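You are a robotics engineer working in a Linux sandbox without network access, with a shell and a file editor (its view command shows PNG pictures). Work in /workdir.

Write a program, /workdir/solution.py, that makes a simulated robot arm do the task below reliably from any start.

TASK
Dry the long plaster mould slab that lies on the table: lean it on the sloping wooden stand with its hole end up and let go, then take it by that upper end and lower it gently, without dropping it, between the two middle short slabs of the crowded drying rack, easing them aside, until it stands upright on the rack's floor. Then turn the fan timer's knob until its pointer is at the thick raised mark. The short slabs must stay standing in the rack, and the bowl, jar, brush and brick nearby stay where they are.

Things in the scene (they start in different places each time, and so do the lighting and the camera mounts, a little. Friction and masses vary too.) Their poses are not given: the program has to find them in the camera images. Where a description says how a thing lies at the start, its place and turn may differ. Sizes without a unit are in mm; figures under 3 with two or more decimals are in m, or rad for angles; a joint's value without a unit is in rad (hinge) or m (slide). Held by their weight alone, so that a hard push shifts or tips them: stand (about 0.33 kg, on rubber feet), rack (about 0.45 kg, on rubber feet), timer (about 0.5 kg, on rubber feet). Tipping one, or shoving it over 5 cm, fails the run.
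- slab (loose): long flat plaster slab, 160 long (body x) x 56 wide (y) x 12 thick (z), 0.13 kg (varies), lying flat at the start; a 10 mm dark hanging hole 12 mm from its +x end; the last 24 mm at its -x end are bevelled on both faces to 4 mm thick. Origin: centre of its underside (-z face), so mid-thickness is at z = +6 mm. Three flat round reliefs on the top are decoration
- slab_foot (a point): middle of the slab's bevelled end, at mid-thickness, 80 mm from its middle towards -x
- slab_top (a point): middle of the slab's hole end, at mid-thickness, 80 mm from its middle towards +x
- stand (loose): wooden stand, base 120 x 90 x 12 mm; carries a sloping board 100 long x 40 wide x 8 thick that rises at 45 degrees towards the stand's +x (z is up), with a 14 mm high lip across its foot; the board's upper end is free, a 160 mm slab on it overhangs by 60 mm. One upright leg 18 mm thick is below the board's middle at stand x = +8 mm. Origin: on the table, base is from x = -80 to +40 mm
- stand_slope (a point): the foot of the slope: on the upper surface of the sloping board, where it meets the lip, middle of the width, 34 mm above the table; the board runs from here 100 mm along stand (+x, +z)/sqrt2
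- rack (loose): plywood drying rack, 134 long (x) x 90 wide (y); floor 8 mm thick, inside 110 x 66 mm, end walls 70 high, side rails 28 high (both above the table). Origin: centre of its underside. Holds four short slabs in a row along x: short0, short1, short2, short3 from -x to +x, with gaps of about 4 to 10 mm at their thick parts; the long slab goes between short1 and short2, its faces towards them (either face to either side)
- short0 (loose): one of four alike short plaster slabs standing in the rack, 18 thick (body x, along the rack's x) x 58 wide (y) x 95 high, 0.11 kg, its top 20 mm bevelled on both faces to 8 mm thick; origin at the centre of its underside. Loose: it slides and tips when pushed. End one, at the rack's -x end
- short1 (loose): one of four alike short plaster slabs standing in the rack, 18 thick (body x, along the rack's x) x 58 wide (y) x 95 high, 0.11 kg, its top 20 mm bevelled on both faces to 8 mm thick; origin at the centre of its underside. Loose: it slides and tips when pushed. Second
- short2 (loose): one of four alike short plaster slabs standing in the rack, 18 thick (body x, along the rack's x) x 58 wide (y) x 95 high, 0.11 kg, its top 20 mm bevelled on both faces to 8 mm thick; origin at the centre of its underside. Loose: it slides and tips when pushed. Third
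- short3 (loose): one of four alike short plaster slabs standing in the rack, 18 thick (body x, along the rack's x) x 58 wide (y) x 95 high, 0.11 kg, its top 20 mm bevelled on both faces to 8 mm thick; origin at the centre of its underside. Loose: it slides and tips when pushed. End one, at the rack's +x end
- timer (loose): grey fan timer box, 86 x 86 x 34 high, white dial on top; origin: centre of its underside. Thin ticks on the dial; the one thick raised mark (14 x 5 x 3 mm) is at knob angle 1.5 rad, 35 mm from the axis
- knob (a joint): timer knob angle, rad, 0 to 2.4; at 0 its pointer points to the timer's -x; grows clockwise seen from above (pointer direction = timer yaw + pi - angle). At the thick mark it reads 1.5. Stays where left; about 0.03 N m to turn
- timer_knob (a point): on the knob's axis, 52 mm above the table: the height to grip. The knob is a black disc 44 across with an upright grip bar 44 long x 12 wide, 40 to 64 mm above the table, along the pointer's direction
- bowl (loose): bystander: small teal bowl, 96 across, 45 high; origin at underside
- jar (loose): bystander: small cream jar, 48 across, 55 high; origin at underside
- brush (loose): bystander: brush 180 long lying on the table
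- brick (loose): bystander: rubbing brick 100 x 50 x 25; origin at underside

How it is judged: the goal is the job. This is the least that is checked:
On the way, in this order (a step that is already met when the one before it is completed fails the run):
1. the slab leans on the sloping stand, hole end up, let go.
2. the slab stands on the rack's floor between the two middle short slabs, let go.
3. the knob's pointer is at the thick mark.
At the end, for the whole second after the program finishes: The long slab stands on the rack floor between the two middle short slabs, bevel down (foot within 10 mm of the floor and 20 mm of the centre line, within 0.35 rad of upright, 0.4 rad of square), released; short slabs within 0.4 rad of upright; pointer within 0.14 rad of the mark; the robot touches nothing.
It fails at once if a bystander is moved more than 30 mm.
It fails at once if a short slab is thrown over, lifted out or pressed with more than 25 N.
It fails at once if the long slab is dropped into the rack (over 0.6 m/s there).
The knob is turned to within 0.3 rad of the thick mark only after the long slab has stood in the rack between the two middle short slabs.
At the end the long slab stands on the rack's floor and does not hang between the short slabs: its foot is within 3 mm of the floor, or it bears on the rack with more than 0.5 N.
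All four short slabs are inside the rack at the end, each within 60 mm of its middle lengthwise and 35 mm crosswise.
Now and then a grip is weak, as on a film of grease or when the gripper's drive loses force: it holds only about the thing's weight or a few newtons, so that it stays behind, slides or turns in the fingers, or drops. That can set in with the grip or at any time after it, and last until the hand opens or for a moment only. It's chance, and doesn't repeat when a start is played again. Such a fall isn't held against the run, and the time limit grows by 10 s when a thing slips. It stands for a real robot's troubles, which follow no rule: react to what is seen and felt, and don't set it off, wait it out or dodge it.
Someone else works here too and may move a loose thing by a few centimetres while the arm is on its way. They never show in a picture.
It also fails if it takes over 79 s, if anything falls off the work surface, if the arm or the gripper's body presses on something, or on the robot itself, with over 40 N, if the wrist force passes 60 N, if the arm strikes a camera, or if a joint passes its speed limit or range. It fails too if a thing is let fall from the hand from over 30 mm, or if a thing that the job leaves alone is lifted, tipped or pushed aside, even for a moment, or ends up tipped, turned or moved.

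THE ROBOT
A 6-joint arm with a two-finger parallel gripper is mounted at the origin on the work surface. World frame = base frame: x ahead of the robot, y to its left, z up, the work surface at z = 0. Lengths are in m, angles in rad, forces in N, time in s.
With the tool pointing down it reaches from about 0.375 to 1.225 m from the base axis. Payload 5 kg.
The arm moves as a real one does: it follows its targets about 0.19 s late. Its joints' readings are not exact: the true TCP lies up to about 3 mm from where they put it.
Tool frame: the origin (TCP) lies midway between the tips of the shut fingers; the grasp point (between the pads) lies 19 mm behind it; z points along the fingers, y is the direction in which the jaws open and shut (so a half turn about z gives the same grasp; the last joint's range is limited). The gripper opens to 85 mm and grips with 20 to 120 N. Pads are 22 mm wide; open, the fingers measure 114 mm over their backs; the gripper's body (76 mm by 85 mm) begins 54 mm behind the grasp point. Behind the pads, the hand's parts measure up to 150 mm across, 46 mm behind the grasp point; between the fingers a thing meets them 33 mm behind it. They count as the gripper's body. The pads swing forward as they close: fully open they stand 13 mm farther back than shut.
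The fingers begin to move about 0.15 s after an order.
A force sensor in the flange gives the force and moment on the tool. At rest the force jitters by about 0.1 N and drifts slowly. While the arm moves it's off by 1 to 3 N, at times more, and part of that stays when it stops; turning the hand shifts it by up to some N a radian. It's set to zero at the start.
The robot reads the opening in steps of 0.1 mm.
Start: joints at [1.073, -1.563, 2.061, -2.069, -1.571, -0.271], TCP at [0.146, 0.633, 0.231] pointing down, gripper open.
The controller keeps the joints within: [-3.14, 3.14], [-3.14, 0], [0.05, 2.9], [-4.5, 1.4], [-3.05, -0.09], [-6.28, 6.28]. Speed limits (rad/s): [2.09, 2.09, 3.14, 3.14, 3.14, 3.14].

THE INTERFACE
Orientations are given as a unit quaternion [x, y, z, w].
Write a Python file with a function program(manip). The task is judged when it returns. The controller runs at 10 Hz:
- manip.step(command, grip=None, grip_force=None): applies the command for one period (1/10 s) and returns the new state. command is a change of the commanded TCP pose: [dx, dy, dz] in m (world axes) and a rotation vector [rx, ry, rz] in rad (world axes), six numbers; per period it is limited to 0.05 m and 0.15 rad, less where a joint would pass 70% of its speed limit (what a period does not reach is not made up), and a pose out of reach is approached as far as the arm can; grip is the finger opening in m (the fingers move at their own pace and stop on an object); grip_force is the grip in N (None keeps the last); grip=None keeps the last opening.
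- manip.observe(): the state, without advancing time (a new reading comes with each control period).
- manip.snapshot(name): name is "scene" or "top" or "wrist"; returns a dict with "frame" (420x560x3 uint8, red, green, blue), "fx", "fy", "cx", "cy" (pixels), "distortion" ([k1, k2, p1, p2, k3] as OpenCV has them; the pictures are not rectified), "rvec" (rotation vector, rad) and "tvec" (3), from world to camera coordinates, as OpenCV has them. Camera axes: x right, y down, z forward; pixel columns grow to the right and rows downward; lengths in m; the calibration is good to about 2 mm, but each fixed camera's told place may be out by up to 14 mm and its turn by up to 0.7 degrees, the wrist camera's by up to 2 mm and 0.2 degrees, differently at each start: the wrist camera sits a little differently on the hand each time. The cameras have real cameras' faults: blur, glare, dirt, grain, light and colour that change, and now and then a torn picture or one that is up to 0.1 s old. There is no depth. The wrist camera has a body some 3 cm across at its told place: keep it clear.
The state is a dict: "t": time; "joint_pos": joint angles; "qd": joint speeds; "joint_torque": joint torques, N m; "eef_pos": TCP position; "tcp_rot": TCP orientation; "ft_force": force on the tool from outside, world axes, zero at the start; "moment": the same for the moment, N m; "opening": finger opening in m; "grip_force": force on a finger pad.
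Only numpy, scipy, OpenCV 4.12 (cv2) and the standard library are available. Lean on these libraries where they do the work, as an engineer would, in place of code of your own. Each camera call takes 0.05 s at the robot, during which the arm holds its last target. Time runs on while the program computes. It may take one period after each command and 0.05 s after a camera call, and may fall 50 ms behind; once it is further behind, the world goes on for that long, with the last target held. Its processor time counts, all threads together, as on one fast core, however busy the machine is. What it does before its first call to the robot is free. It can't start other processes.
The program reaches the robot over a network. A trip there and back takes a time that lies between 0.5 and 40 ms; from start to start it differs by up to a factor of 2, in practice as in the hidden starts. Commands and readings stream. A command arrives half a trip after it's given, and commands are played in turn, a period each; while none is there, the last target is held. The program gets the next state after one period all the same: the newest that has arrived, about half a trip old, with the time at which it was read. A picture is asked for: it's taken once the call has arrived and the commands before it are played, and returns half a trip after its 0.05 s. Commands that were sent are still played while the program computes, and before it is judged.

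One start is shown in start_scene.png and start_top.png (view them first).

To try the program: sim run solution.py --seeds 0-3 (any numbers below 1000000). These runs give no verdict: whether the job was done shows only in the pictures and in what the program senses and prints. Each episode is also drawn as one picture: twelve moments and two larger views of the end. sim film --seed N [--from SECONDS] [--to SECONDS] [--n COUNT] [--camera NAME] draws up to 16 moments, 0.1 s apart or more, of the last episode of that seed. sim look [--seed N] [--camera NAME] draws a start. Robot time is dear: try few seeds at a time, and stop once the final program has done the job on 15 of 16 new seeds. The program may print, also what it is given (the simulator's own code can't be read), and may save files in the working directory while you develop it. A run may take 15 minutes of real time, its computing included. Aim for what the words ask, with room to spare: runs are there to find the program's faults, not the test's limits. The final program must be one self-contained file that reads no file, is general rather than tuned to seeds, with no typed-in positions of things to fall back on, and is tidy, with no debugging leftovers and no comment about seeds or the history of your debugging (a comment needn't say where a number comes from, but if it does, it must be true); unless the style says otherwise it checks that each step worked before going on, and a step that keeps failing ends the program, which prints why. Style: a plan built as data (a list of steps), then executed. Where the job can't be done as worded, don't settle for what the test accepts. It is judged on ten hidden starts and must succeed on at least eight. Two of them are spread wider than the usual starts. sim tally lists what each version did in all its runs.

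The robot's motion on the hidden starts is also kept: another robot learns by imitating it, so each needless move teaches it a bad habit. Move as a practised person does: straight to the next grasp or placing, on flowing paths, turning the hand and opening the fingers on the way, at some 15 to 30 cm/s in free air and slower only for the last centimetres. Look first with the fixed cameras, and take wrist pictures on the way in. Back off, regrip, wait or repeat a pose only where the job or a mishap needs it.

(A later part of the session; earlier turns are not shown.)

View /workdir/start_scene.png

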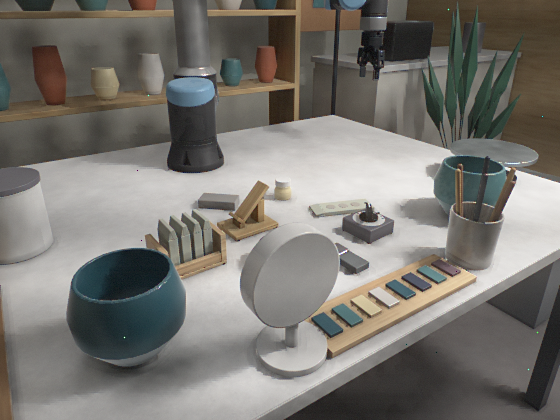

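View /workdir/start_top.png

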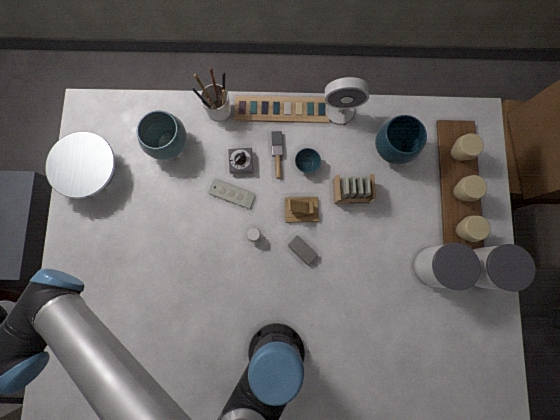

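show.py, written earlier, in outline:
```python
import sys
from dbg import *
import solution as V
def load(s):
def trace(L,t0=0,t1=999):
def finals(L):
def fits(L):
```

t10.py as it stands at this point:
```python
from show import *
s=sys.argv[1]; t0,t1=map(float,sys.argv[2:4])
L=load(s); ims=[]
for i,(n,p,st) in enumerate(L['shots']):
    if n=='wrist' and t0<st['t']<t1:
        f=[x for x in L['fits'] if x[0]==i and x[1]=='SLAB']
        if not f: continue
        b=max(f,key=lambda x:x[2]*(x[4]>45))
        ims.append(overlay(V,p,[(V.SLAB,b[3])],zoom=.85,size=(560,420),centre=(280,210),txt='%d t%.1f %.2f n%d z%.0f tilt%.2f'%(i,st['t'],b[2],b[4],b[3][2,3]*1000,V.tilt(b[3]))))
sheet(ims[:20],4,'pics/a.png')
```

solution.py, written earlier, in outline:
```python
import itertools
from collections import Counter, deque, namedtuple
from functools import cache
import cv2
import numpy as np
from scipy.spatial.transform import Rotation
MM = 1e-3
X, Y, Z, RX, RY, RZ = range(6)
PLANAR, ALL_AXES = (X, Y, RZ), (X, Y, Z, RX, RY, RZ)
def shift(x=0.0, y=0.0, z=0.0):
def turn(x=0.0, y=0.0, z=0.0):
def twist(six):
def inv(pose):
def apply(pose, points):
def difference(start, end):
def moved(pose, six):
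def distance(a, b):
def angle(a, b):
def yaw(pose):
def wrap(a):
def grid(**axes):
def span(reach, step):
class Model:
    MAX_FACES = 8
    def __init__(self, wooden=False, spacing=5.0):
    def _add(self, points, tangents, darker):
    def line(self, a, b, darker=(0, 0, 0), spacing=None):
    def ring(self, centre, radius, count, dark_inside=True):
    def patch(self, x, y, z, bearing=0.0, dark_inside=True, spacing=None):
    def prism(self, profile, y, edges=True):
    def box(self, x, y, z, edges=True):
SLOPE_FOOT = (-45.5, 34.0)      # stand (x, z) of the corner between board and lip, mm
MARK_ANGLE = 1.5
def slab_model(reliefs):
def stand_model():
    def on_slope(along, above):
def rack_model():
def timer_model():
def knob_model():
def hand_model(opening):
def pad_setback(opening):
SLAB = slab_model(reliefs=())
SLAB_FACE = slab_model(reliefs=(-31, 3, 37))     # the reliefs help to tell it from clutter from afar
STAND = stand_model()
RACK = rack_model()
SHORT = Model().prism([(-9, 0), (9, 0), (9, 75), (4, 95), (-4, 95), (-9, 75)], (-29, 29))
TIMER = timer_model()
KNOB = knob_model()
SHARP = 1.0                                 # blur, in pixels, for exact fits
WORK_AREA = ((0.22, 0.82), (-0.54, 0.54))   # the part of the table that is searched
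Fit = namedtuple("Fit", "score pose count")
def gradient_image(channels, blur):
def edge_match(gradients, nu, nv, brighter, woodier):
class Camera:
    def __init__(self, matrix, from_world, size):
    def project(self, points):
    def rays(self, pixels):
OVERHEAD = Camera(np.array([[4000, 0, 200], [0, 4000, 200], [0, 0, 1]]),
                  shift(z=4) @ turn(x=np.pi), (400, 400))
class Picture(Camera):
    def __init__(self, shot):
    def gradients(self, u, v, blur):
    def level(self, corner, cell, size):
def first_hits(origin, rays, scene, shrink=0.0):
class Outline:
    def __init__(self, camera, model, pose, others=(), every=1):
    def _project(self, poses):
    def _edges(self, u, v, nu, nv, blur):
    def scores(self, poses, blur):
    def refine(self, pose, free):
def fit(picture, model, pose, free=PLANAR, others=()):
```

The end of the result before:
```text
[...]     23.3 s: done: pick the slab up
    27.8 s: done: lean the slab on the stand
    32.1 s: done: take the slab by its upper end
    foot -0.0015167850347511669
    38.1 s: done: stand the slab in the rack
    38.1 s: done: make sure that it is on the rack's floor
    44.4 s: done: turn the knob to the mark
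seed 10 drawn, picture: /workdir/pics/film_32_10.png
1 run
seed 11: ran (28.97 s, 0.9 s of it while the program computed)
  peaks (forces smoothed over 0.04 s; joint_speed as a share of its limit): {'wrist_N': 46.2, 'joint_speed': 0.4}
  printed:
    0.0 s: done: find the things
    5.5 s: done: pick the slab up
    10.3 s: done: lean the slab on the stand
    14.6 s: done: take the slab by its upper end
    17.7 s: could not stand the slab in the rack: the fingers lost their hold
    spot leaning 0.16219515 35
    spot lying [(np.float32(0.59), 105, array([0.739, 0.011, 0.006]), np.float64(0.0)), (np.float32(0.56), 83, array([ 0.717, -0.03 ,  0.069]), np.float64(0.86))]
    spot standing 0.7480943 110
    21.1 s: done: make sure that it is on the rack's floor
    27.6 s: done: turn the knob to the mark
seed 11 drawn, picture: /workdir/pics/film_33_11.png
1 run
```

```bash
cd /workdir; python3 -c "
from show import *; trace(load(8),11,18); print(); trace(load(11),16.8,21.3)" | cut -c1-125; python3 t10.py 8 7 23; cp pics/a.png pics/b.png; python3 t10.py 9 14 17
```

View /workdir/pics/b.png

View /workdir/pics/a.png

```text
11.06 [444.7 -30.6  91.9] F [ 0.8  0.4 -1.9] op 73.9 gf 0 v 12 pick_flat/feel_for_slab/settle/tick
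11.16 [444.2 -36.9  80.1] F [ 0.6  1.1 -1.2] op 73.9 gf 0 v 6 pick_flat/feel_for_slab/settle/tick
11.26 [443.7 -41.8  71.4] F [ 1.1  0.5 -0.2] op 73.9 gf 0 v 0 pick_flat/feel_for_slab/settle/tick
11.36 [443.4 -44.3  66.9] F [ 1.  -1.  -0.9] op 73.9 gf 0 v 0 pick_flat/feel_for_slab/settle/tick
11.46 [443.3 -45.3  65.3] F [ 0.7  0.3 -0.3] op 73.9 gf 0 v 1 pick_flat/feel_for_slab/touch_down/tick
11.56 [443.4 -45.6  64.3] F [ 1.2 -0.1 -0.2] op 73.9 gf 0 v 2 pick_flat/feel_for_slab/touch_down/tick
11.66 [443.4 -45.8  63.1] F [ 1.2 -0.2 -0. ] op 73.9 gf 0 v 3 pick_flat/feel_for_slab/touch_down/tick
11.76 [443.4 -45.8  61.3] F [0.7 0.4 0.7] op 73.9 gf 0 v 3 pick_flat/feel_for_slab/touch_down/tick
11.86 [443.4 -45.8  59.1] F [ 0.7 -0.2  0.2] op 73.9 gf 0 v 3 pick_flat/feel_for_slab/touch_down/tick
11.96 [443.4 -45.8  56.7] F [1.2 0.2 0.3] op 73.9 gf 0 v 3 pick_flat/feel_for_slab/touch_down/tick
12.06 [443.4 -45.8  54.2] F [ 0.6 -0.3  3.5] op 73.9 gf 2 v 3 pick_flat/feel_for_slab/touch_down/tick
12.16 [444.  -46.2  52.5] F [-3.5 -1.2 14.8] op 73.9 gf 6 v 9 pick_flat/feel_for_slab/move/advance/tick
12.26 [443.7 -45.9  54.1] F [ 0.6 -1.8  0.9] op 73.9 gf 0 v 6 pick_flat/feel_for_slab/move/advance/tick
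12.36 [443.6 -43.6  57.6] F [ 1.1 -0.5  0.5] op 73.9 gf 0 v 10 pick_flat/feel_for_slab/move/advance/tick
12.46 [444.  -38.   61.1] F [ 1.4 -2.6  0.9] op 73.9 gf 1 v 14 pick_flat/feel_for_slab/move/advance/tick
12.56 [444.7 -28.1  63.3] F [ 0.8 -1.7 -0.1] op 73.9 gf 1 v 14 pick_flat/feel_for_slab/move/advance/tick
12.66 [445.5 -15.4  64.1] F [-0.  -1.8  0.6] op 73.9 gf 1 v 14 pick_flat/feel_for_slab/move/advance/tick
12.76 [446.2  -1.8  64.3] F [ 1.2 -0.5  0.1] op 73.9 gf 1 v 10 pick_flat/feel_for_slab/settle/tick
12.86 [446.8  10.4  64.4] F [ 1.8 -1.8  0.1] op 73.9 gf 0 v 5 pick_flat/feel_for_slab/settle/tick
12.96 [447.2  19.   64.4] F [ 1.7 -0.9 -0.5] op 73.9 gf 0 v 0 pick_flat/feel_for_slab/settle/tick
13.06 [447.4  23.4  64.4] F [ 1.1 -1.5 -0.7] op 73.9 gf 0 v 0 pick_flat/feel_for_slab/settle/tick
13.16 [447.5  25.1  64.4] F [ 1.2 -1.1 -0. ] op 73.9 gf 1 v 1 pick_flat/feel_for_slab/touch_down/tick
13.26 [447.6  25.7  64.1] F [ 1.  -1.8  0.5] op 73.9 gf 1 v 2 pick_flat/feel_for_slab/touch_down/tick
13.36 [447.8  25.7  63.3] F [-1.3 -2.6  7.9] op 73.9 gf 4 v 3 pick_flat/feel_for_slab/touch_down/tick
13.46 [448.3  25.6  62.2] F [-8.2 -0.5 23.6] op 73.9 gf 9 v 5 pick_flat/feel_for_slab/move/advance/tick
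13.56 [448.3  25.3  62.7] F [-0.8 -3.3  8. ] op 73.9 gf 4 v 5 pick_flat/feel_for_slab/move/advance/tick
13.66 [447.7  23.5  63.5] F [0.4 1.7 0.2] op 73.9 gf 0 v 10 pick_flat/feel_for_slab/move/advance/tick
13.76 [447.1  17.7  64. ] F [0.9 2.  0.4] op 73.9 gf 0 v 15 pick_flat/feel_for_slab/move/advance/tick
13.86 [446.6   7.4  64.2] F [0.8 0.6 1.2] op 73.9 gf 0 v 15 pick_flat/feel_for_slab/move/advance/tick
13.96 [445.9  -5.8  64.4] F [0.3 0.4 0. ] op 73.9 gf 0 v 15 pick_flat/feel_for_slab/move/advance/tick
14.06 [445.1 -20.1  64.4] F [-0.2  1.4 -0.5] op 73.9 gf 0 v 15 pick_flat/feel_for_slab/move/advance/tick
14.16 [444.3 -34.7  64.4] F [-0.3 -0.6 -0.7] op 73.9 gf 0 v 10 pick_flat/feel_for_slab/settle/tick
14.26 [443.5 -47.5  64.4] F [ 1.3 -0.4  0. ] op 73.9 gf 0 v 5 pick_flat/feel_for_slab/settle/tick
14.36 [442.9 -56.5  64.4] F [1.1 1.  0.1] op 73.9 gf 0 v 0 pick_flat/feel_for_slab/settle/tick
14.46 [442.6 -61.1  64.4] F [ 1.1  0.5 -0.2] op 73.9 gf 0 v 0 pick_flat/feel_for_slab/settle/tick
14.56 [442.4 -62.8  64.4] F [ 0.6  0.9 -0. ] op 73.9 gf 0 v 1 pick_flat/feel_for_slab/touch_down/tick
14.66 [442.4 -63.5  64. ] F [0.8 0.7 0. ] op 73.9 gf 0 v 2 pick_flat/feel_for_slab/touch_down/tick
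14.76 [442.4 -63.7  63. ] F [ 1.4  0.4 -0.2] op 73.9 gf 0 v 3 pick_flat/feel_for_slab/touch_down/tick
14.86 [442.4 -63.8  61.3] F [ 0.4  0.3 -0.6] op 73.9 gf 0 v 3 pick_flat/feel_for_slab/touch_down/tick
14.96 [442.3 -63.8  59.1] F [0.7 0.3 0.3] op 73.9 gf 0 v 3 pick_flat/feel_for_slab/touch_down/tick
15.06 [442.3 -63.8  56.7] F [0.2 0.4 0.4] op 73.9 gf 0 v 3 pick_flat/feel_for_slab/touch_down/tick
15.16 [442.3 -63.8  54.2] F [1.  0.3 0.7] op 73.9 gf 0 v 3 pick_flat/feel_for_slab/touch_down/tick
15.26 [442.3 -63.8  51.7] F [1.2 0.5 0.7] op 73.9 gf 0 v 3 pick_flat/feel_for_slab/touch_down/tick
15.36 [442.3 -63.8  49.1] F [ 0.5  0.9 -0.1] op 73.9 gf 0 v 3 pick_flat/feel_for_slab/touch_down/tick
15.46 [442.3 -63.8  46.6] F [0.9 0.1 0.2] op 73.9 gf 0 v 3 pick_flat/feel_for_slab/touch_down/tick
15.56 [442.3 -63.8  44.1] F [1.2 0.5 0.5] op 73.9 gf 0 v 3 pick_flat/feel_for_slab/touch_down/tick
15.66 [442.3 -63.8  41.6] F [0.9 0.3 0.1] op 73.9 gf 0 v 3 pick_flat/feel_for_slab/touch_down/tick
15.76 [442.3 -63.8  39.1] F [ 1.4 -0.4 -0.3] op 73.9 gf 0 v 3 pick_flat/feel_for_slab/touch_down/tick
15.86 [442.3 -63.8  36.5] F [ 1.4 -0.4  0.4] op 73.9 gf 0 v 3 pick_flat/feel_for_slab/touch_down/tick
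15.96 [442.3 -63.8  34. ] F [ 1.  -0.1  0.1] op 73.9 gf 0 v 3 pick_flat/feel_for_slab/touch_down/tick
16.06 [442.3 -63.8  31.5] F [ 0.7 -0.1  0.2] op 73.9 gf 0 v 3 pick_flat/feel_for_slab/touch_down/tick
16.16 [442.3 -63.8  29. ] F [ 0.8 -0.1 -0.1] op 73.9 gf 0 v 3 pick_flat/feel_for_slab/touch_down/tick
16.26 [442.3 -63.8  26.5] F [0.3 0.  0.8] op 73.9 gf 0 v 3 pick_flat/feel_for_slab/touch_down/tick
16.36 [442.3 -63.8  23.9] F [0.9 0.4 0.3] op 73.9 gf 0 v 3 pick_flat/feel_for_slab/touch_down/tick
16.46 [442.3 -63.8  21.4] F [ 0.4  1.1 -0.1] op 73.9 gf 0 v 3 pick_flat/feel_for_slab/touch_down/tick
16.56 [442.3 -63.8  18.9] F [ 0.7 -0.1  0.2] op 73.9 gf 0 v 3 pick_flat/feel_for_slab/touch_down/tick
16.66 [442.3 -63.8  16.4] F [ 0.8  0.3 -0.3] op 73.9 gf 0 v 3 pick_flat/feel_for_slab/touch_down/tick
16.76 [442.4 -63.8  13.9] F [-0.2  1.5  9.2] op 73.9 gf 5 v 3 pick_flat/feel_for_slab/touch_down/tick
16.86 [443.  -64.1  12.1] F [-2.6  6.  28.1] op 74.1 gf 14 v 8 pick_flat/feel_for_slab/move/advance/tick
16.96 [442.7 -64.1  13.5] F [-0.1  1.2  5.8] op 73.9 gf 3 v 5 pick_flat/feel_for_slab/move/advance/tick
17.06 [442.4 -63.8  17.4] F [1.1 1.  0.5] op 73.9 gf 0 v 7 pick_flat/feel_for_slab/move/advance/tick
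17.16 [442.4 -63.8  22.9] F [1.1 1.6 0.4] op 73.9 gf 0 v 7 pick_flat/feel_for_slab/move/advance/tick
17.26 [442.4 -63.8  29.4] F [ 0.8  1.  -0.1] op 73.9 gf 0 v 7 pick_flat/feel_for_slab/move/advance/tick
17.36 [442.4 -63.8  36.3] F [ 1.3  0.9 -0.5] op 73.9 gf 0 v 7 pick_flat/feel_for_slab/move/advance/tick
17.46 [442.4 -63.8  43.4] F [ 0.1 -0.3  0.1] op 73.9 gf 0 v 7 pick_flat/feel_for_slab/move/advance/tick
17.56 [442.4 -63.8  50.5] F [0.3 0.  0.1] op 73.9 gf 0 v 5 recover_slab/release/tick
17.66 [442.4 -63.8  56.7] F [0.7 0.3 0.9] op 73.9 gf 0 v 7 recover_slab/move/advance/tick
17.76 [442.4 -63.8  62.9] F [ 0.7  1.1 -0.5] op 73.9 gf 0 v 9 recover_slab/move/advance/tick
17.86 [442.4 -63.8  70.4] F [ 0.6  1.3 -1.5] op 73.9 gf 0 v 13 recover_slab/move/advance/tick
17.96 [442.4 -63.8  80.3] F [ 1.2 -0.4  0.4] op 73.9 gf 0 v 9 recover_slab/release/tick

16.88 [ 607.9 -220.9  240.3] F [ 1.9  1.8 -0.3] op 11.5 gf 32 v 6 insert/lower/touch_down/tick
16.98 [ 608.2 -220.8  235.6] F [ 1.9  1.3 -0.7] op 11.5 gf 32 v 7 insert/lower/touch_down/tick
17.07 [ 608.4 -220.8  229.9] F [ 1.   0.8 -0.7] op 11.5 gf 32 v 7 insert/lower/touch_down/tick
17.18 [ 608.4 -220.8  223.3] F [ 1.6 -0.1 -0.4] op 11.5 gf 32 v 7 insert/lower/touch_down/tick
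17.27 [ 608.4 -220.8  216.5] F [1.2 1.2 0.4] op 15.0 gf 0 v 7 insert/lower/touch_down/tick
17.38 [ 608.5 -220.8  209.6] F [0.9 1.1 1. ] op 17.6 gf 0 v 7 insert/lower/touch_down/tick
17.48 [ 608.5 -220.8  202.6] F [2.1 1.  0.4] op 17.6 gf 0 v 7 insert/lower/touch_down/tick
17.57 [ 608.5 -220.8  195.6] F [2.  2.  0.6] op 13.9 gf 0 v 7 insert/lower/touch_down/tick
17.68 [ 608.5 -220.8  188.7] F [2.3 0.4 0.5] op 0.6 gf 0 v 6 insert/lower/touch_down/tick
17.77 [ 608.3 -220.7  182.8] F [ 1.4  1.5 -1.3] op 0.0 gf 0 v 26 recover_slab/clear_rack/move/advance/tick
17.88 [ 608.1 -220.6  188.3] F [1.2 0.2 0.5] op 0.0 gf 0 v 3 recover_slab/release/tick
17.98 [ 608.6 -220.9  197.8] F [1.5 0.8 0.7] op 3.6 gf 0 v 3 recover_slab/release/tick
18.07 [ 608.6 -220.9  203.6] F [1.2 1.1 0.5] op 18.3 gf 0 v 0 recover_slab/release/tick
18.18 [ 608.6 -220.9  206.4] F [1.4 1.  0.3] op 33.3 gf 0 v 0 recover_slab/spot_slab/settle/tick
18.52 [ 608.5 -221.   207.8] F [1.6 0.9 0.2] op 73.9 gf 0 v 7 press_home/move/advance/tick
18.62 [ 608.7 -222.5  205.5] F [1.1 1.8 0.4] op 70.5 gf 0 v 7 press_home/settle/tick
18.72 [ 608.9 -225.3  200.8] F [1.8 2.1 0.5] op 56.2 gf 0 v 7 press_home/settle/tick
18.82 [ 609.2 -228.6  195.3] F [1.5 1.1 0.8] op 40.9 gf 0 v 0 press_home/settle/tick
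18.92 [ 609.2 -230.7  191.7] F [2.  1.4 0.5] op 25.8 gf 0 v 0 press_home/settle/tick
19.02 [ 609.3 -231.6  190.4] F [1.3 1.5 0.1] op 10.7 gf 0 v 1 press_home/touch_down/tick
19.12 [ 609.4 -231.9  189.7] F [1.1 1.5 0.7] op 0.1 gf 0 v 1 press_home/touch_down/tick
19.22 [ 609.4 -232.1  188.8] F [2.  1.4 0.5] op 0.0 gf 0 v 2 press_home/touch_down/tick
19.32 [ 609.4 -232.1  187.5] F [2.1 1.7 1.1] op 0.0 gf 0 v 2 press_home/touch_down/tick
19.42 [ 609.4 -232.1  185.9] F [1.6 2.  0.6] op 0.0 gf 0 v 2 press_home/touch_down/tick
19.52 [ 609.4 -232.1  184.2] F [1.5 1.4 1. ] op 0.0 gf 0 v 2 press_home/touch_down/tick
19.62 [ 609.4 -232.1  182.4] F [1.6 1.1 1. ] op 0.0 gf 0 v 2 press_home/touch_down/tick
19.72 [ 609.4 -232.1  180.6] F [1.4 0.8 0.5] op 0.0 gf 0 v 2 press_home/touch_down/tick
19.82 [ 609.4 -232.1  178.8] F [1.5 0.5 0.3] op 0.0 gf 0 v 2 press_home/touch_down/tick
19.92 [ 609.4 -232.1  177. ] F [1.8 0.6 0.9] op 0.0 gf 0 v 2 press_home/touch_down/tick
20.02 [ 609.4 -232.1  175.2] F [1.7 1.1 0.6] op 0.0 gf 0 v 2 press_home/touch_down/tick
20.12 [ 609.4 -232.1  173.5] F [2.1 1.3 0.1] op 0.0 gf 0 v 1 press_home/touch_down/tick
20.22 [ 609.4 -232.1  172.1] F [1.8 1.9 0.5] op 0.0 gf 0 v 1 press_home/touch_down/tick
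20.32 [ 609.4 -232.1  170.8] F [1.7 1.3 0.3] op 0.0 gf 0 v 1 press_home/touch_down/tick
20.42 [ 609.4 -232.1  169.6] F [1.8 0.9 0.1] op 0.0 gf 0 v 1 press_home/touch_down/tick
20.52 [ 609.4 -232.1  168.5] F [1.3 1.1 0.7] op 0.0 gf 0 v 1 press_home/touch_down/tick
20.62 [ 609.4 -232.1  167.4] F [1.5 0.7 0.5] op 0.0 gf 0 v 1 press_home/touch_down/tick
20.72 [ 609.4 -232.1  166.3] F [0.6 1.3 4.6] op -0.0 gf 2 v 1 press_home/touch_down/tick
20.82 [ 609.9 -232.5  165.9] F [ 0.2  0.8 14.3] op -0.0 gf 7 v 1 press_home/touch_down/tick
20.92 [ 610.4 -232.9  165.7] F [-0.5  0.1 18.8] op -0.0 gf 9 v 7 press_home/move/advance/tick
21.02 [ 609.9 -232.6  166.9] F [ 0.8  1.3 -0.2] op -0.0 gf 0 v 9 press_home/clear_rack/move/advance/tick
21.12 [ 609.7 -232.4  172. ] F [ 2.   2.  -0.7] op 3.6 gf 0 v 14 press_home/clear_rack/move/advance/tick
21.22 [ 609.9 -232.2  181.4] F [2.1 0.2 0.6] op 18.3 gf 0 v 13 turn_knob/move/advance/tick
```

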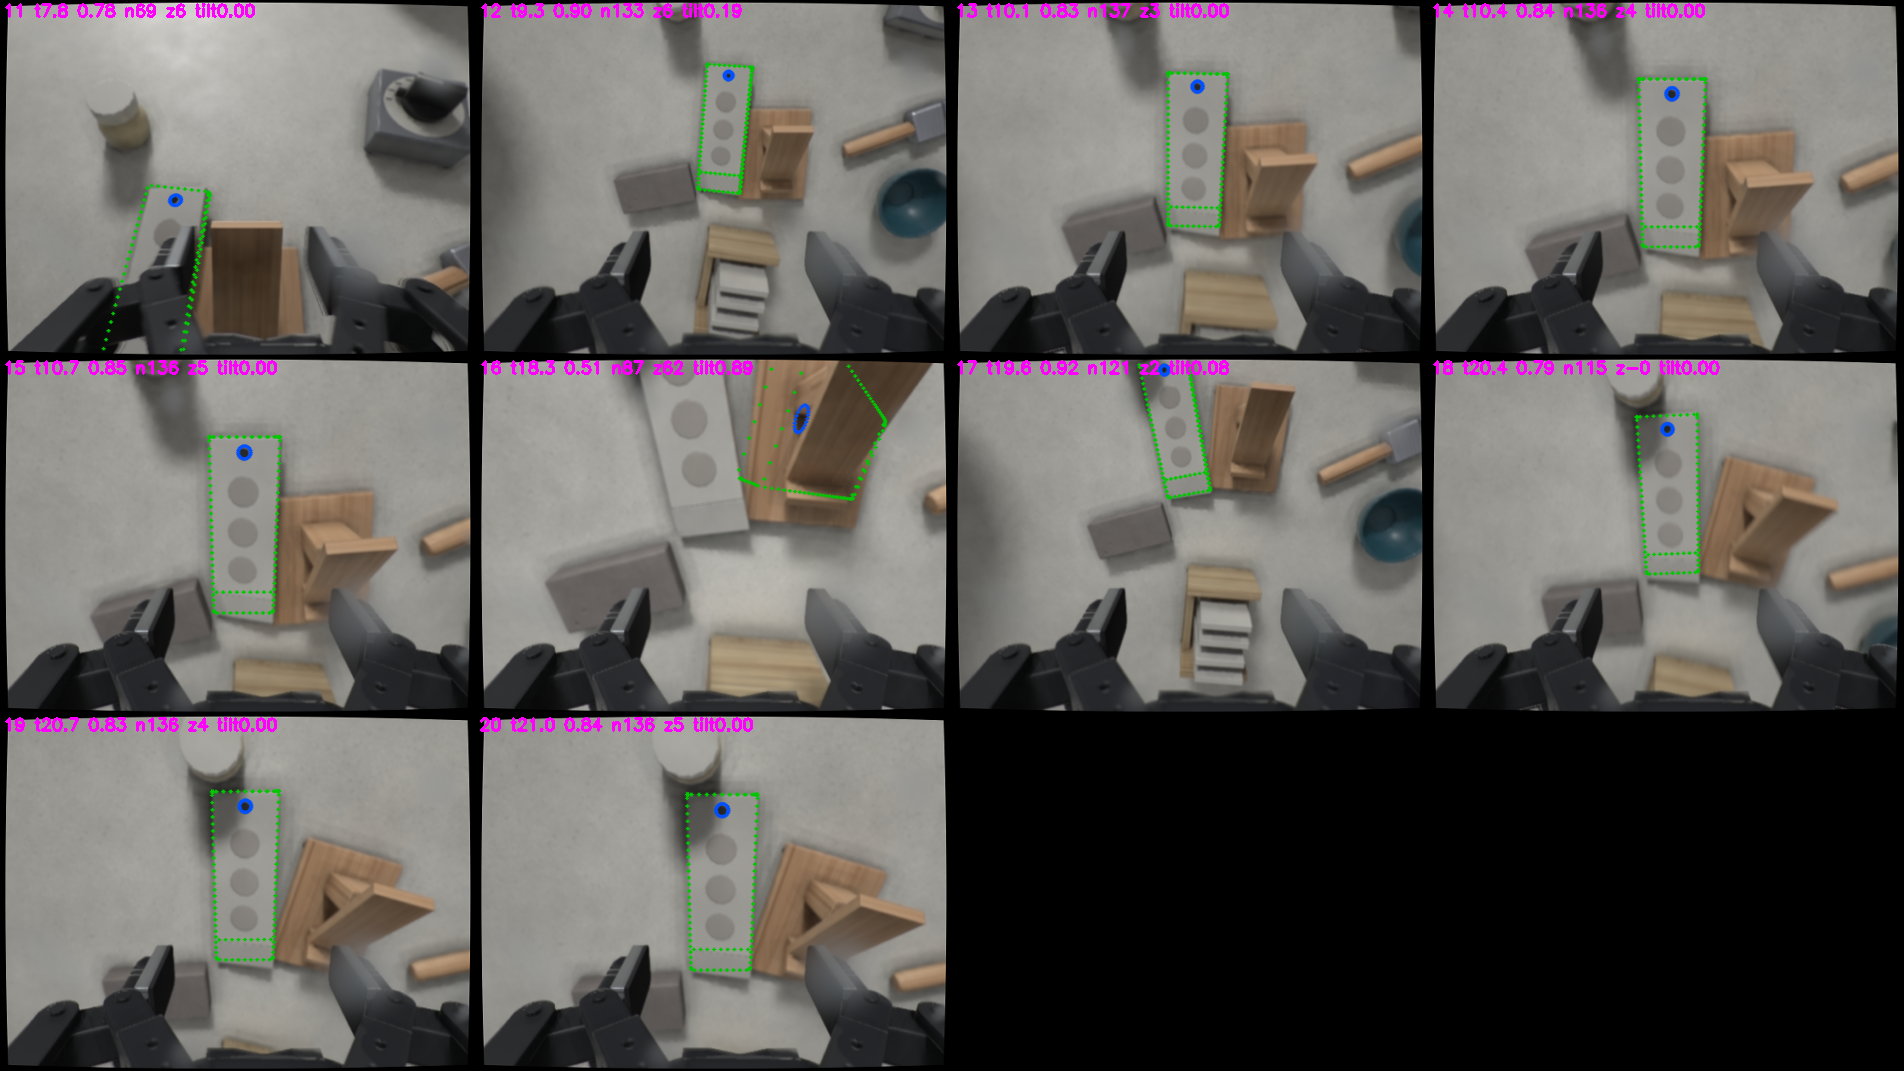

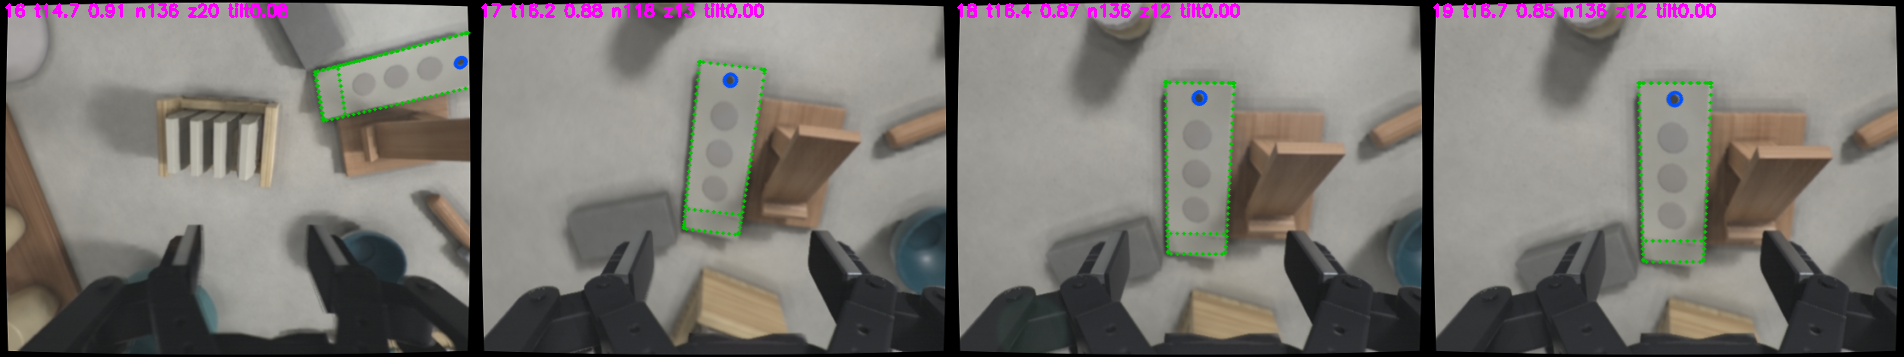

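```bash
cd /workdir; cat > t12.py <<'E'
from show import *
from solution import *
for s,ids in ((8,(13,14,15,19,20)),(9,(17,18,19)),(7,(26,28,29,30)),(10,(17,18,19))):
  L=load(s); mount=inv(tool(L['shots'][0][2]))@Picture(L['shots'][0][1]).pose
  for i in ids:
    p=Picture(L['shots'][i][1]); h=[(hand_model(L['shots'][i][2]['opening']),p.pose@inv(mount))]
    r=find_fallen(p,h)
    if not r: continue
    T=on_table(r[0].pose,.006); line=f'{s} {i} '
    for roll,z in ((0,0),(.22,.006),(-.22,.006)):
        P=search(p,SLAB,T@shift(z=z)@turn(x=roll),grid(x=span(.008,.002),y=span(.006,.001)),h)
        for k in range(3): f=fit(p,SLAB,P,ALL_AXES,h); P=f.pose
        line+='| %.2f z%4.1f low%5.1f roll%5.2f pit%5.2f '%(f.score,P[2,3]*1000,lowest(P)*1000,P[2,1],P[2,0])
    print(line)
L=load(11)
for r,c,g,w in L['states']:
    if np.linalg.norm(r['ft_force'])>12: print(r['t'],r['ft_force'],r['eef_pos'],w)
trace(L,7.5,10)
E
python3 t12.py; python3 show.py 11 "range(3,18)"
```

View /workdir/pics/a.png

```text
8 13 | 0.89 z 4.5 low-10.1 roll 0.05 pit-0.09 | 0.89 z 4.5 low-10.1 roll 0.05 pit-0.09 | 0.93 z 6.1 low-12.5 roll-0.13 pit-0.12 
8 14 | 0.93 z 6.7 low -9.1 roll-0.14 pit-0.08 | 0.88 z 5.5 low -6.2 roll 0.06 pit-0.05 | 0.93 z 6.6 low -9.1 roll-0.14 pit-0.08 
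8 15 | 0.93 z 7.3 low -8.4 roll-0.15 pit-0.07 | 0.88 z 6.4 low -5.7 roll 0.06 pit-0.06 | 0.93 z 7.2 low -8.5 roll-0.15 pit-0.07 
8 19 | 0.92 z 7.3 low -8.2 roll-0.14 pit-0.07 | 0.87 z 5.4 low -5.3 roll 0.06 pit-0.04 | 0.92 z 7.3 low -8.2 roll-0.14 pit-0.07 
8 20 | 0.93 z 7.5 low -7.8 roll-0.16 pit-0.07 | 0.87 z 6.0 low -3.2 roll 0.07 pit-0.02 | 0.93 z 7.5 low -7.8 roll-0.16 pit-0.07 
9 17 | 0.92 z13.9 low  0.9 roll-0.17 pit-0.03 | 0.89 z13.2 low  2.1 roll 0.03 pit-0.05 | 0.92 z13.9 low  0.9 roll-0.17 pit-0.03 
9 18 | 0.91 z13.2 low  2.3 roll-0.17 pit-0.01 | 0.88 z12.8 low  5.2 roll 0.05 pit-0.00 | 0.91 z13.2 low  2.2 roll-0.17 pit-0.01 
9 19 | 0.90 z13.2 low  2.6 roll-0.17 pit 0.00 | 0.81 z24.8 low  7.2 roll 0.34 pit-0.03 | 0.90 z13.2 low  2.6 roll-0.17 pit 0.00 
7 26 | 0.86 z 7.4 low -4.2 roll-0.02 pit-0.06 | 0.86 z-0.7 low-17.4 roll 0.38 pit-0.01 | 0.86 z 7.5 low -4.2 roll-0.02 pit-0.06 
7 28 | 0.92 z 3.3 low -7.5 roll 0.02 pit-0.05 | 0.87 z 8.8 low -9.8 roll 0.30 pit-0.06 | 0.92 z 3.3 low -7.5 roll 0.02 pit-0.05 
7 29 | 0.87 z-1.7 low-17.2 roll 0.17 pit-0.06 | 0.85 z12.9 low  1.7 roll 0.19 pit 0.00 | 0.87 z-1.6 low-17.0 roll 0.17 pit-0.06 
7 30 | 0.91 z 2.4 low -9.1 roll 0.10 pit-0.03 | 0.79 z13.1 low  0.6 roll 0.22 pit 0.01 | 0.92 z 2.8 low -8.4 roll 0.09 pit-0.04 
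10 17 | 0.90 z 0.3 low -7.8 roll-0.02 pit-0.02 | 0.88 z 4.2 low-10.3 roll 0.06 pit-0.09 | 0.83 z22.6 low  8.9 roll-0.14 pit 0.07 
10 18 | 0.89 z 3.4 low -5.2 roll 0.02 pit-0.03 | 0.90 z 4.3 low -5.6 roll 0.08 pit-0.02 | 0.91 z 4.2 low -5.8 roll-0.10 pit-0.02 
10 19 | 0.88 z 4.0 low -4.8 roll 0.04 pit-0.02 | 0.89 z 4.6 low -4.9 roll 0.08 pit-0.01 | 0.90 z 4.7 low -5.5 roll-0.11 pit-0.01 
9.675 [-7.47457246 -3.91483494 20.80619037] [0.52568073 0.03042261 0.08505699] lean/touch_down/tick
9.775 [-17.98725641  -3.04615296  46.59777171] [0.52612329 0.0303333  0.0847308 ] lean/release/tick
20.8167 [ 0.19276452  0.82534931 14.34254608] [ 0.60992688 -0.23253397  0.16590406] press_home/touch_down/tick
20.9167 [-0.46369345  0.10019338 18.79571319] [ 0.61038582 -0.2329426   0.1657476 ] press_home/move/advance/tick
 7.58 [485.3  33.2 132.3] F [-1.6 -1.  -2. ] op 55.3 gf 18 v 14 lean/move/advance/tick
 7.67 [498.6  32.8 128.5] F [-1.1 -0.4 -0.6] op 55.3 gf 18 v 10 lean/touch_down/tick
 7.78 [510.3  32.  124.4] F [ 0.4 -3.4 -0.8] op 55.3 gf 18 v 7 lean/touch_down/tick
 7.88 [518.6  31.2 119.6] F [-0.5 -2.9 -1.6] op 55.3 gf 18 v 6 lean/touch_down/tick
 7.97 [522.9  30.7 114.3] F [-0.6 -1.5 -1.6] op 55.3 gf 18 v 4 lean/touch_down/tick
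 8.07 [524.5  30.6 109.4] F [-0.5 -2.3 -2.8] op 55.3 gf 18 v 3 lean/touch_down/tick
 8.18 [525.1  30.6 105.4] F [ 1.  -2.4 -2.3] op 55.3 gf 17 v 2 lean/touch_down/tick
 8.28 [525.3  30.6 102.3] F [ 0.3 -3.1 -1.9] op 55.3 gf 17 v 2 lean/touch_down/tick
 8.38 [525.3  30.6 100. ] F [-0.9 -2.8 -2.6] op 55.3 gf 17 v 1 lean/touch_down/tick
 8.47 [525.4  30.6  98.3] F [-0.2 -1.9 -2.8] op 55.3 gf 17 v 1 lean/touch_down/tick
 8.57 [525.4  30.6  97. ] F [-0.5 -2.1 -2.7] op 55.3 gf 17 v 1 lean/touch_down/tick
 8.68 [525.4  30.6  95.8] F [-0.4 -1.8 -2.6] op 55.3 gf 17 v 1 lean/touch_down/tick
 8.78 [525.4  30.5  94.7] F [-0.9 -2.6 -0.7] op 55.5 gf 17 v 1 lean/touch_down/tick
 8.88 [525.5  30.5  93.7] F [-0.2 -3.6  0.4] op 55.5 gf 18 v 1 lean/touch_down/tick
 8.97 [525.6  30.4  92.6] F [-0.9 -3.4  0.2] op 55.5 gf 18 v 1 lean/touch_down/tick
 9.07 [525.6  30.4  91.5] F [-0.6 -3.7  0. ] op 55.5 gf 18 v 1 lean/touch_down/tick
 9.18 [525.6  30.5  90.4] F [-0.5 -2.9  1.1] op 55.5 gf 18 v 1 lean/touch_down/tick
 9.28 [525.5  30.5  89.3] F [-0.5 -2.8  0.8] op 55.5 gf 18 v 1 lean/touch_down/tick
 9.38 [525.5  30.5  88.2] F [-0.6 -2.   0.5] op 55.5 gf 18 v 1 lean/touch_down/tick
 9.47 [525.5  30.5  87.1] F [-0.8 -2.1  0.2] op 55.5 gf 18 v 1 lean/touch_down/tick
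 9.57 [525.5  30.5  86. ] F [-0.9 -2.4  0.3] op 55.6 gf 18 v 1 lean/touch_down/tick
 9.68 [525.7  30.4  85.1] F [-7.5 -3.9 20.8] op 55.2 gf 34 v 1 lean/touch_down/tick
 9.78 [526.1  30.3  84.7] F [-18.   -3.   46.6] op 55.2 gf 36 v 3 lean/release/tick
 9.88 [526.   30.3  84.9] F [-0.6 -1.5 -0.8] op 58.8 gf 0 v 0 lean/release/tick
 9.97 [525.7  30.4  85.1] F [-1.  -1.8 -0.6] op 72.6 gf 0 v 0 lean/release/tick
 3  2.38 z156 SLAB 0.84 n76 [509.1 228.3   4.5] 1.022
 4  2.65 z143 SLAB 0.89 n125 [510.3 224.6  -0.1] 1.032
 5  2.92 z132 SLAB 0.90 n132 [509.1 225.7   1.3] 1.027
 6  3.38 z107 SLAB 0.80 n162 [508.9 225.6  -1. ] 1.028
 7  3.65 z 82 SLAB 0.87 n135 [508.2 226.    2.7] 1.042
 8  3.82 z 64 SLAB 0.87 n135 [508.  226.    3.1] 1.043
 9  6.38 z143 SLAB 0.96 n84 [450.5  95.7 145.7] 1.343 | STAND 0.56 n35 [509.   17.1  -0.1] 1.389
10  6.54 z148 SLAB 0.93 n84 [440.1  68.5 151.1] 1.385 | STAND 0.79 n91 [514.5  17.3  13.5] 1.448
11  6.71 z149 SLAB 0.87 n84 [435.3  50.  152.8] 1.400 | STAND 0.85 n144 [523.8  13.   -6. ] 1.404
12  6.88 z149 SLAB 0.88 n84 [432.8  37.4 152.9] 1.403 | STAND 0.85 n160 [523.6  13.3  -5.6] 1.403
13 10.34 z 97 SLAB 0.97 n97 [525.8  21.9  90.7] 1.408
14 12.31 z178 STAND 0.81 n219 [522.5  15.4  -5.5] 1.411 | SLAB 0.74 n125 [528.2  24.1  92.7] 1.416
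15 12.57 z168 STAND 0.78 n233 [522.   15.8  -4.9] 1.407 | SLAB 0.73 n126 [527.6  24.3  93.1] 1.411
16 15.94 z272 RACK 0.78 n215 [ 608.7 -221.4   -4.2] 1.586 | SHORT 0.65 n120 [ 609.4 -234.8    3.8] 1.586 | SHORT 0.52 n60 [ 606.5 -209.4    3.8] 1.586
17 16.21 z265 RACK 0.80 n209 [ 608.4 -221.3   -3.2] 1.584 | SHORT 0.68 n130 [ 608.5 -234.9    4.8] 1.584 | SHORT 0.64 n50 [ 608.6 -207.2    4.8] 1.584
18 16.38 z258 RACK 0.80 n209 [ 608.9 -221.3   -3.2] 1.584 | SHORT 0.55 n90 [ 608.7 -233.9    4.8] 1.584 | SHORT 0.66 n55 [ 608.6 -207.6    4.8] 1.584
19 18.24 z207 SLAB 0.75 n110 [ 609.3 -227.    84.9] -3.129
20 21.98 z189 TIMER 0.84 n104 [656.1 144.   -4.3] -0.115 | KNOB 0.00 n5 [656.1 144.   -4.3] 3.127
21 22.25 z183 TIMER 0.76 n205 [655.4 141.9  -3. ] -0.095 | KNOB 0.65 n106 [655.4 141.9  -3. ] 2.778
22 22.52 z176 TIMER 0.83 n205 [656.3 142.8  -4.4] -0.088 | KNOB 0.71 n106 [656.3 142.8  -4.4] 2.834
23 22.88 z162 TIMER 0.86 n182 [656.4 140.8  -3.8] -0.087 | KNOB 0.66 n107 [656.4 140.8  -3.8] 2.867
24 23.15 z136 TIMER 0.86 n179 [656.6 140.3  -3.9] -0.079 | KNOB 0.80 n108 [656.6 140.3  -3.9] 2.899
25 23.32 z118 TIMER 0.81 n174 [656.6 140.3  -3.8] -0.076 | KNOB 0.79 n109 [656.6 140.3  -3.8] 2.903
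26 27.18 z 73 TIMER 0.84 n152 [657.  140.2  -3.9] -0.103 | KNOB 0.76 n107 [657.  140.2  -3.9] 1.563
27 27.35 z 90 TIMER 0.84 n160 [657.1 140.2  -3.7] -0.103 | KNOB 0.78 n107 [657.1 140.2  -3.7] 1.565
```

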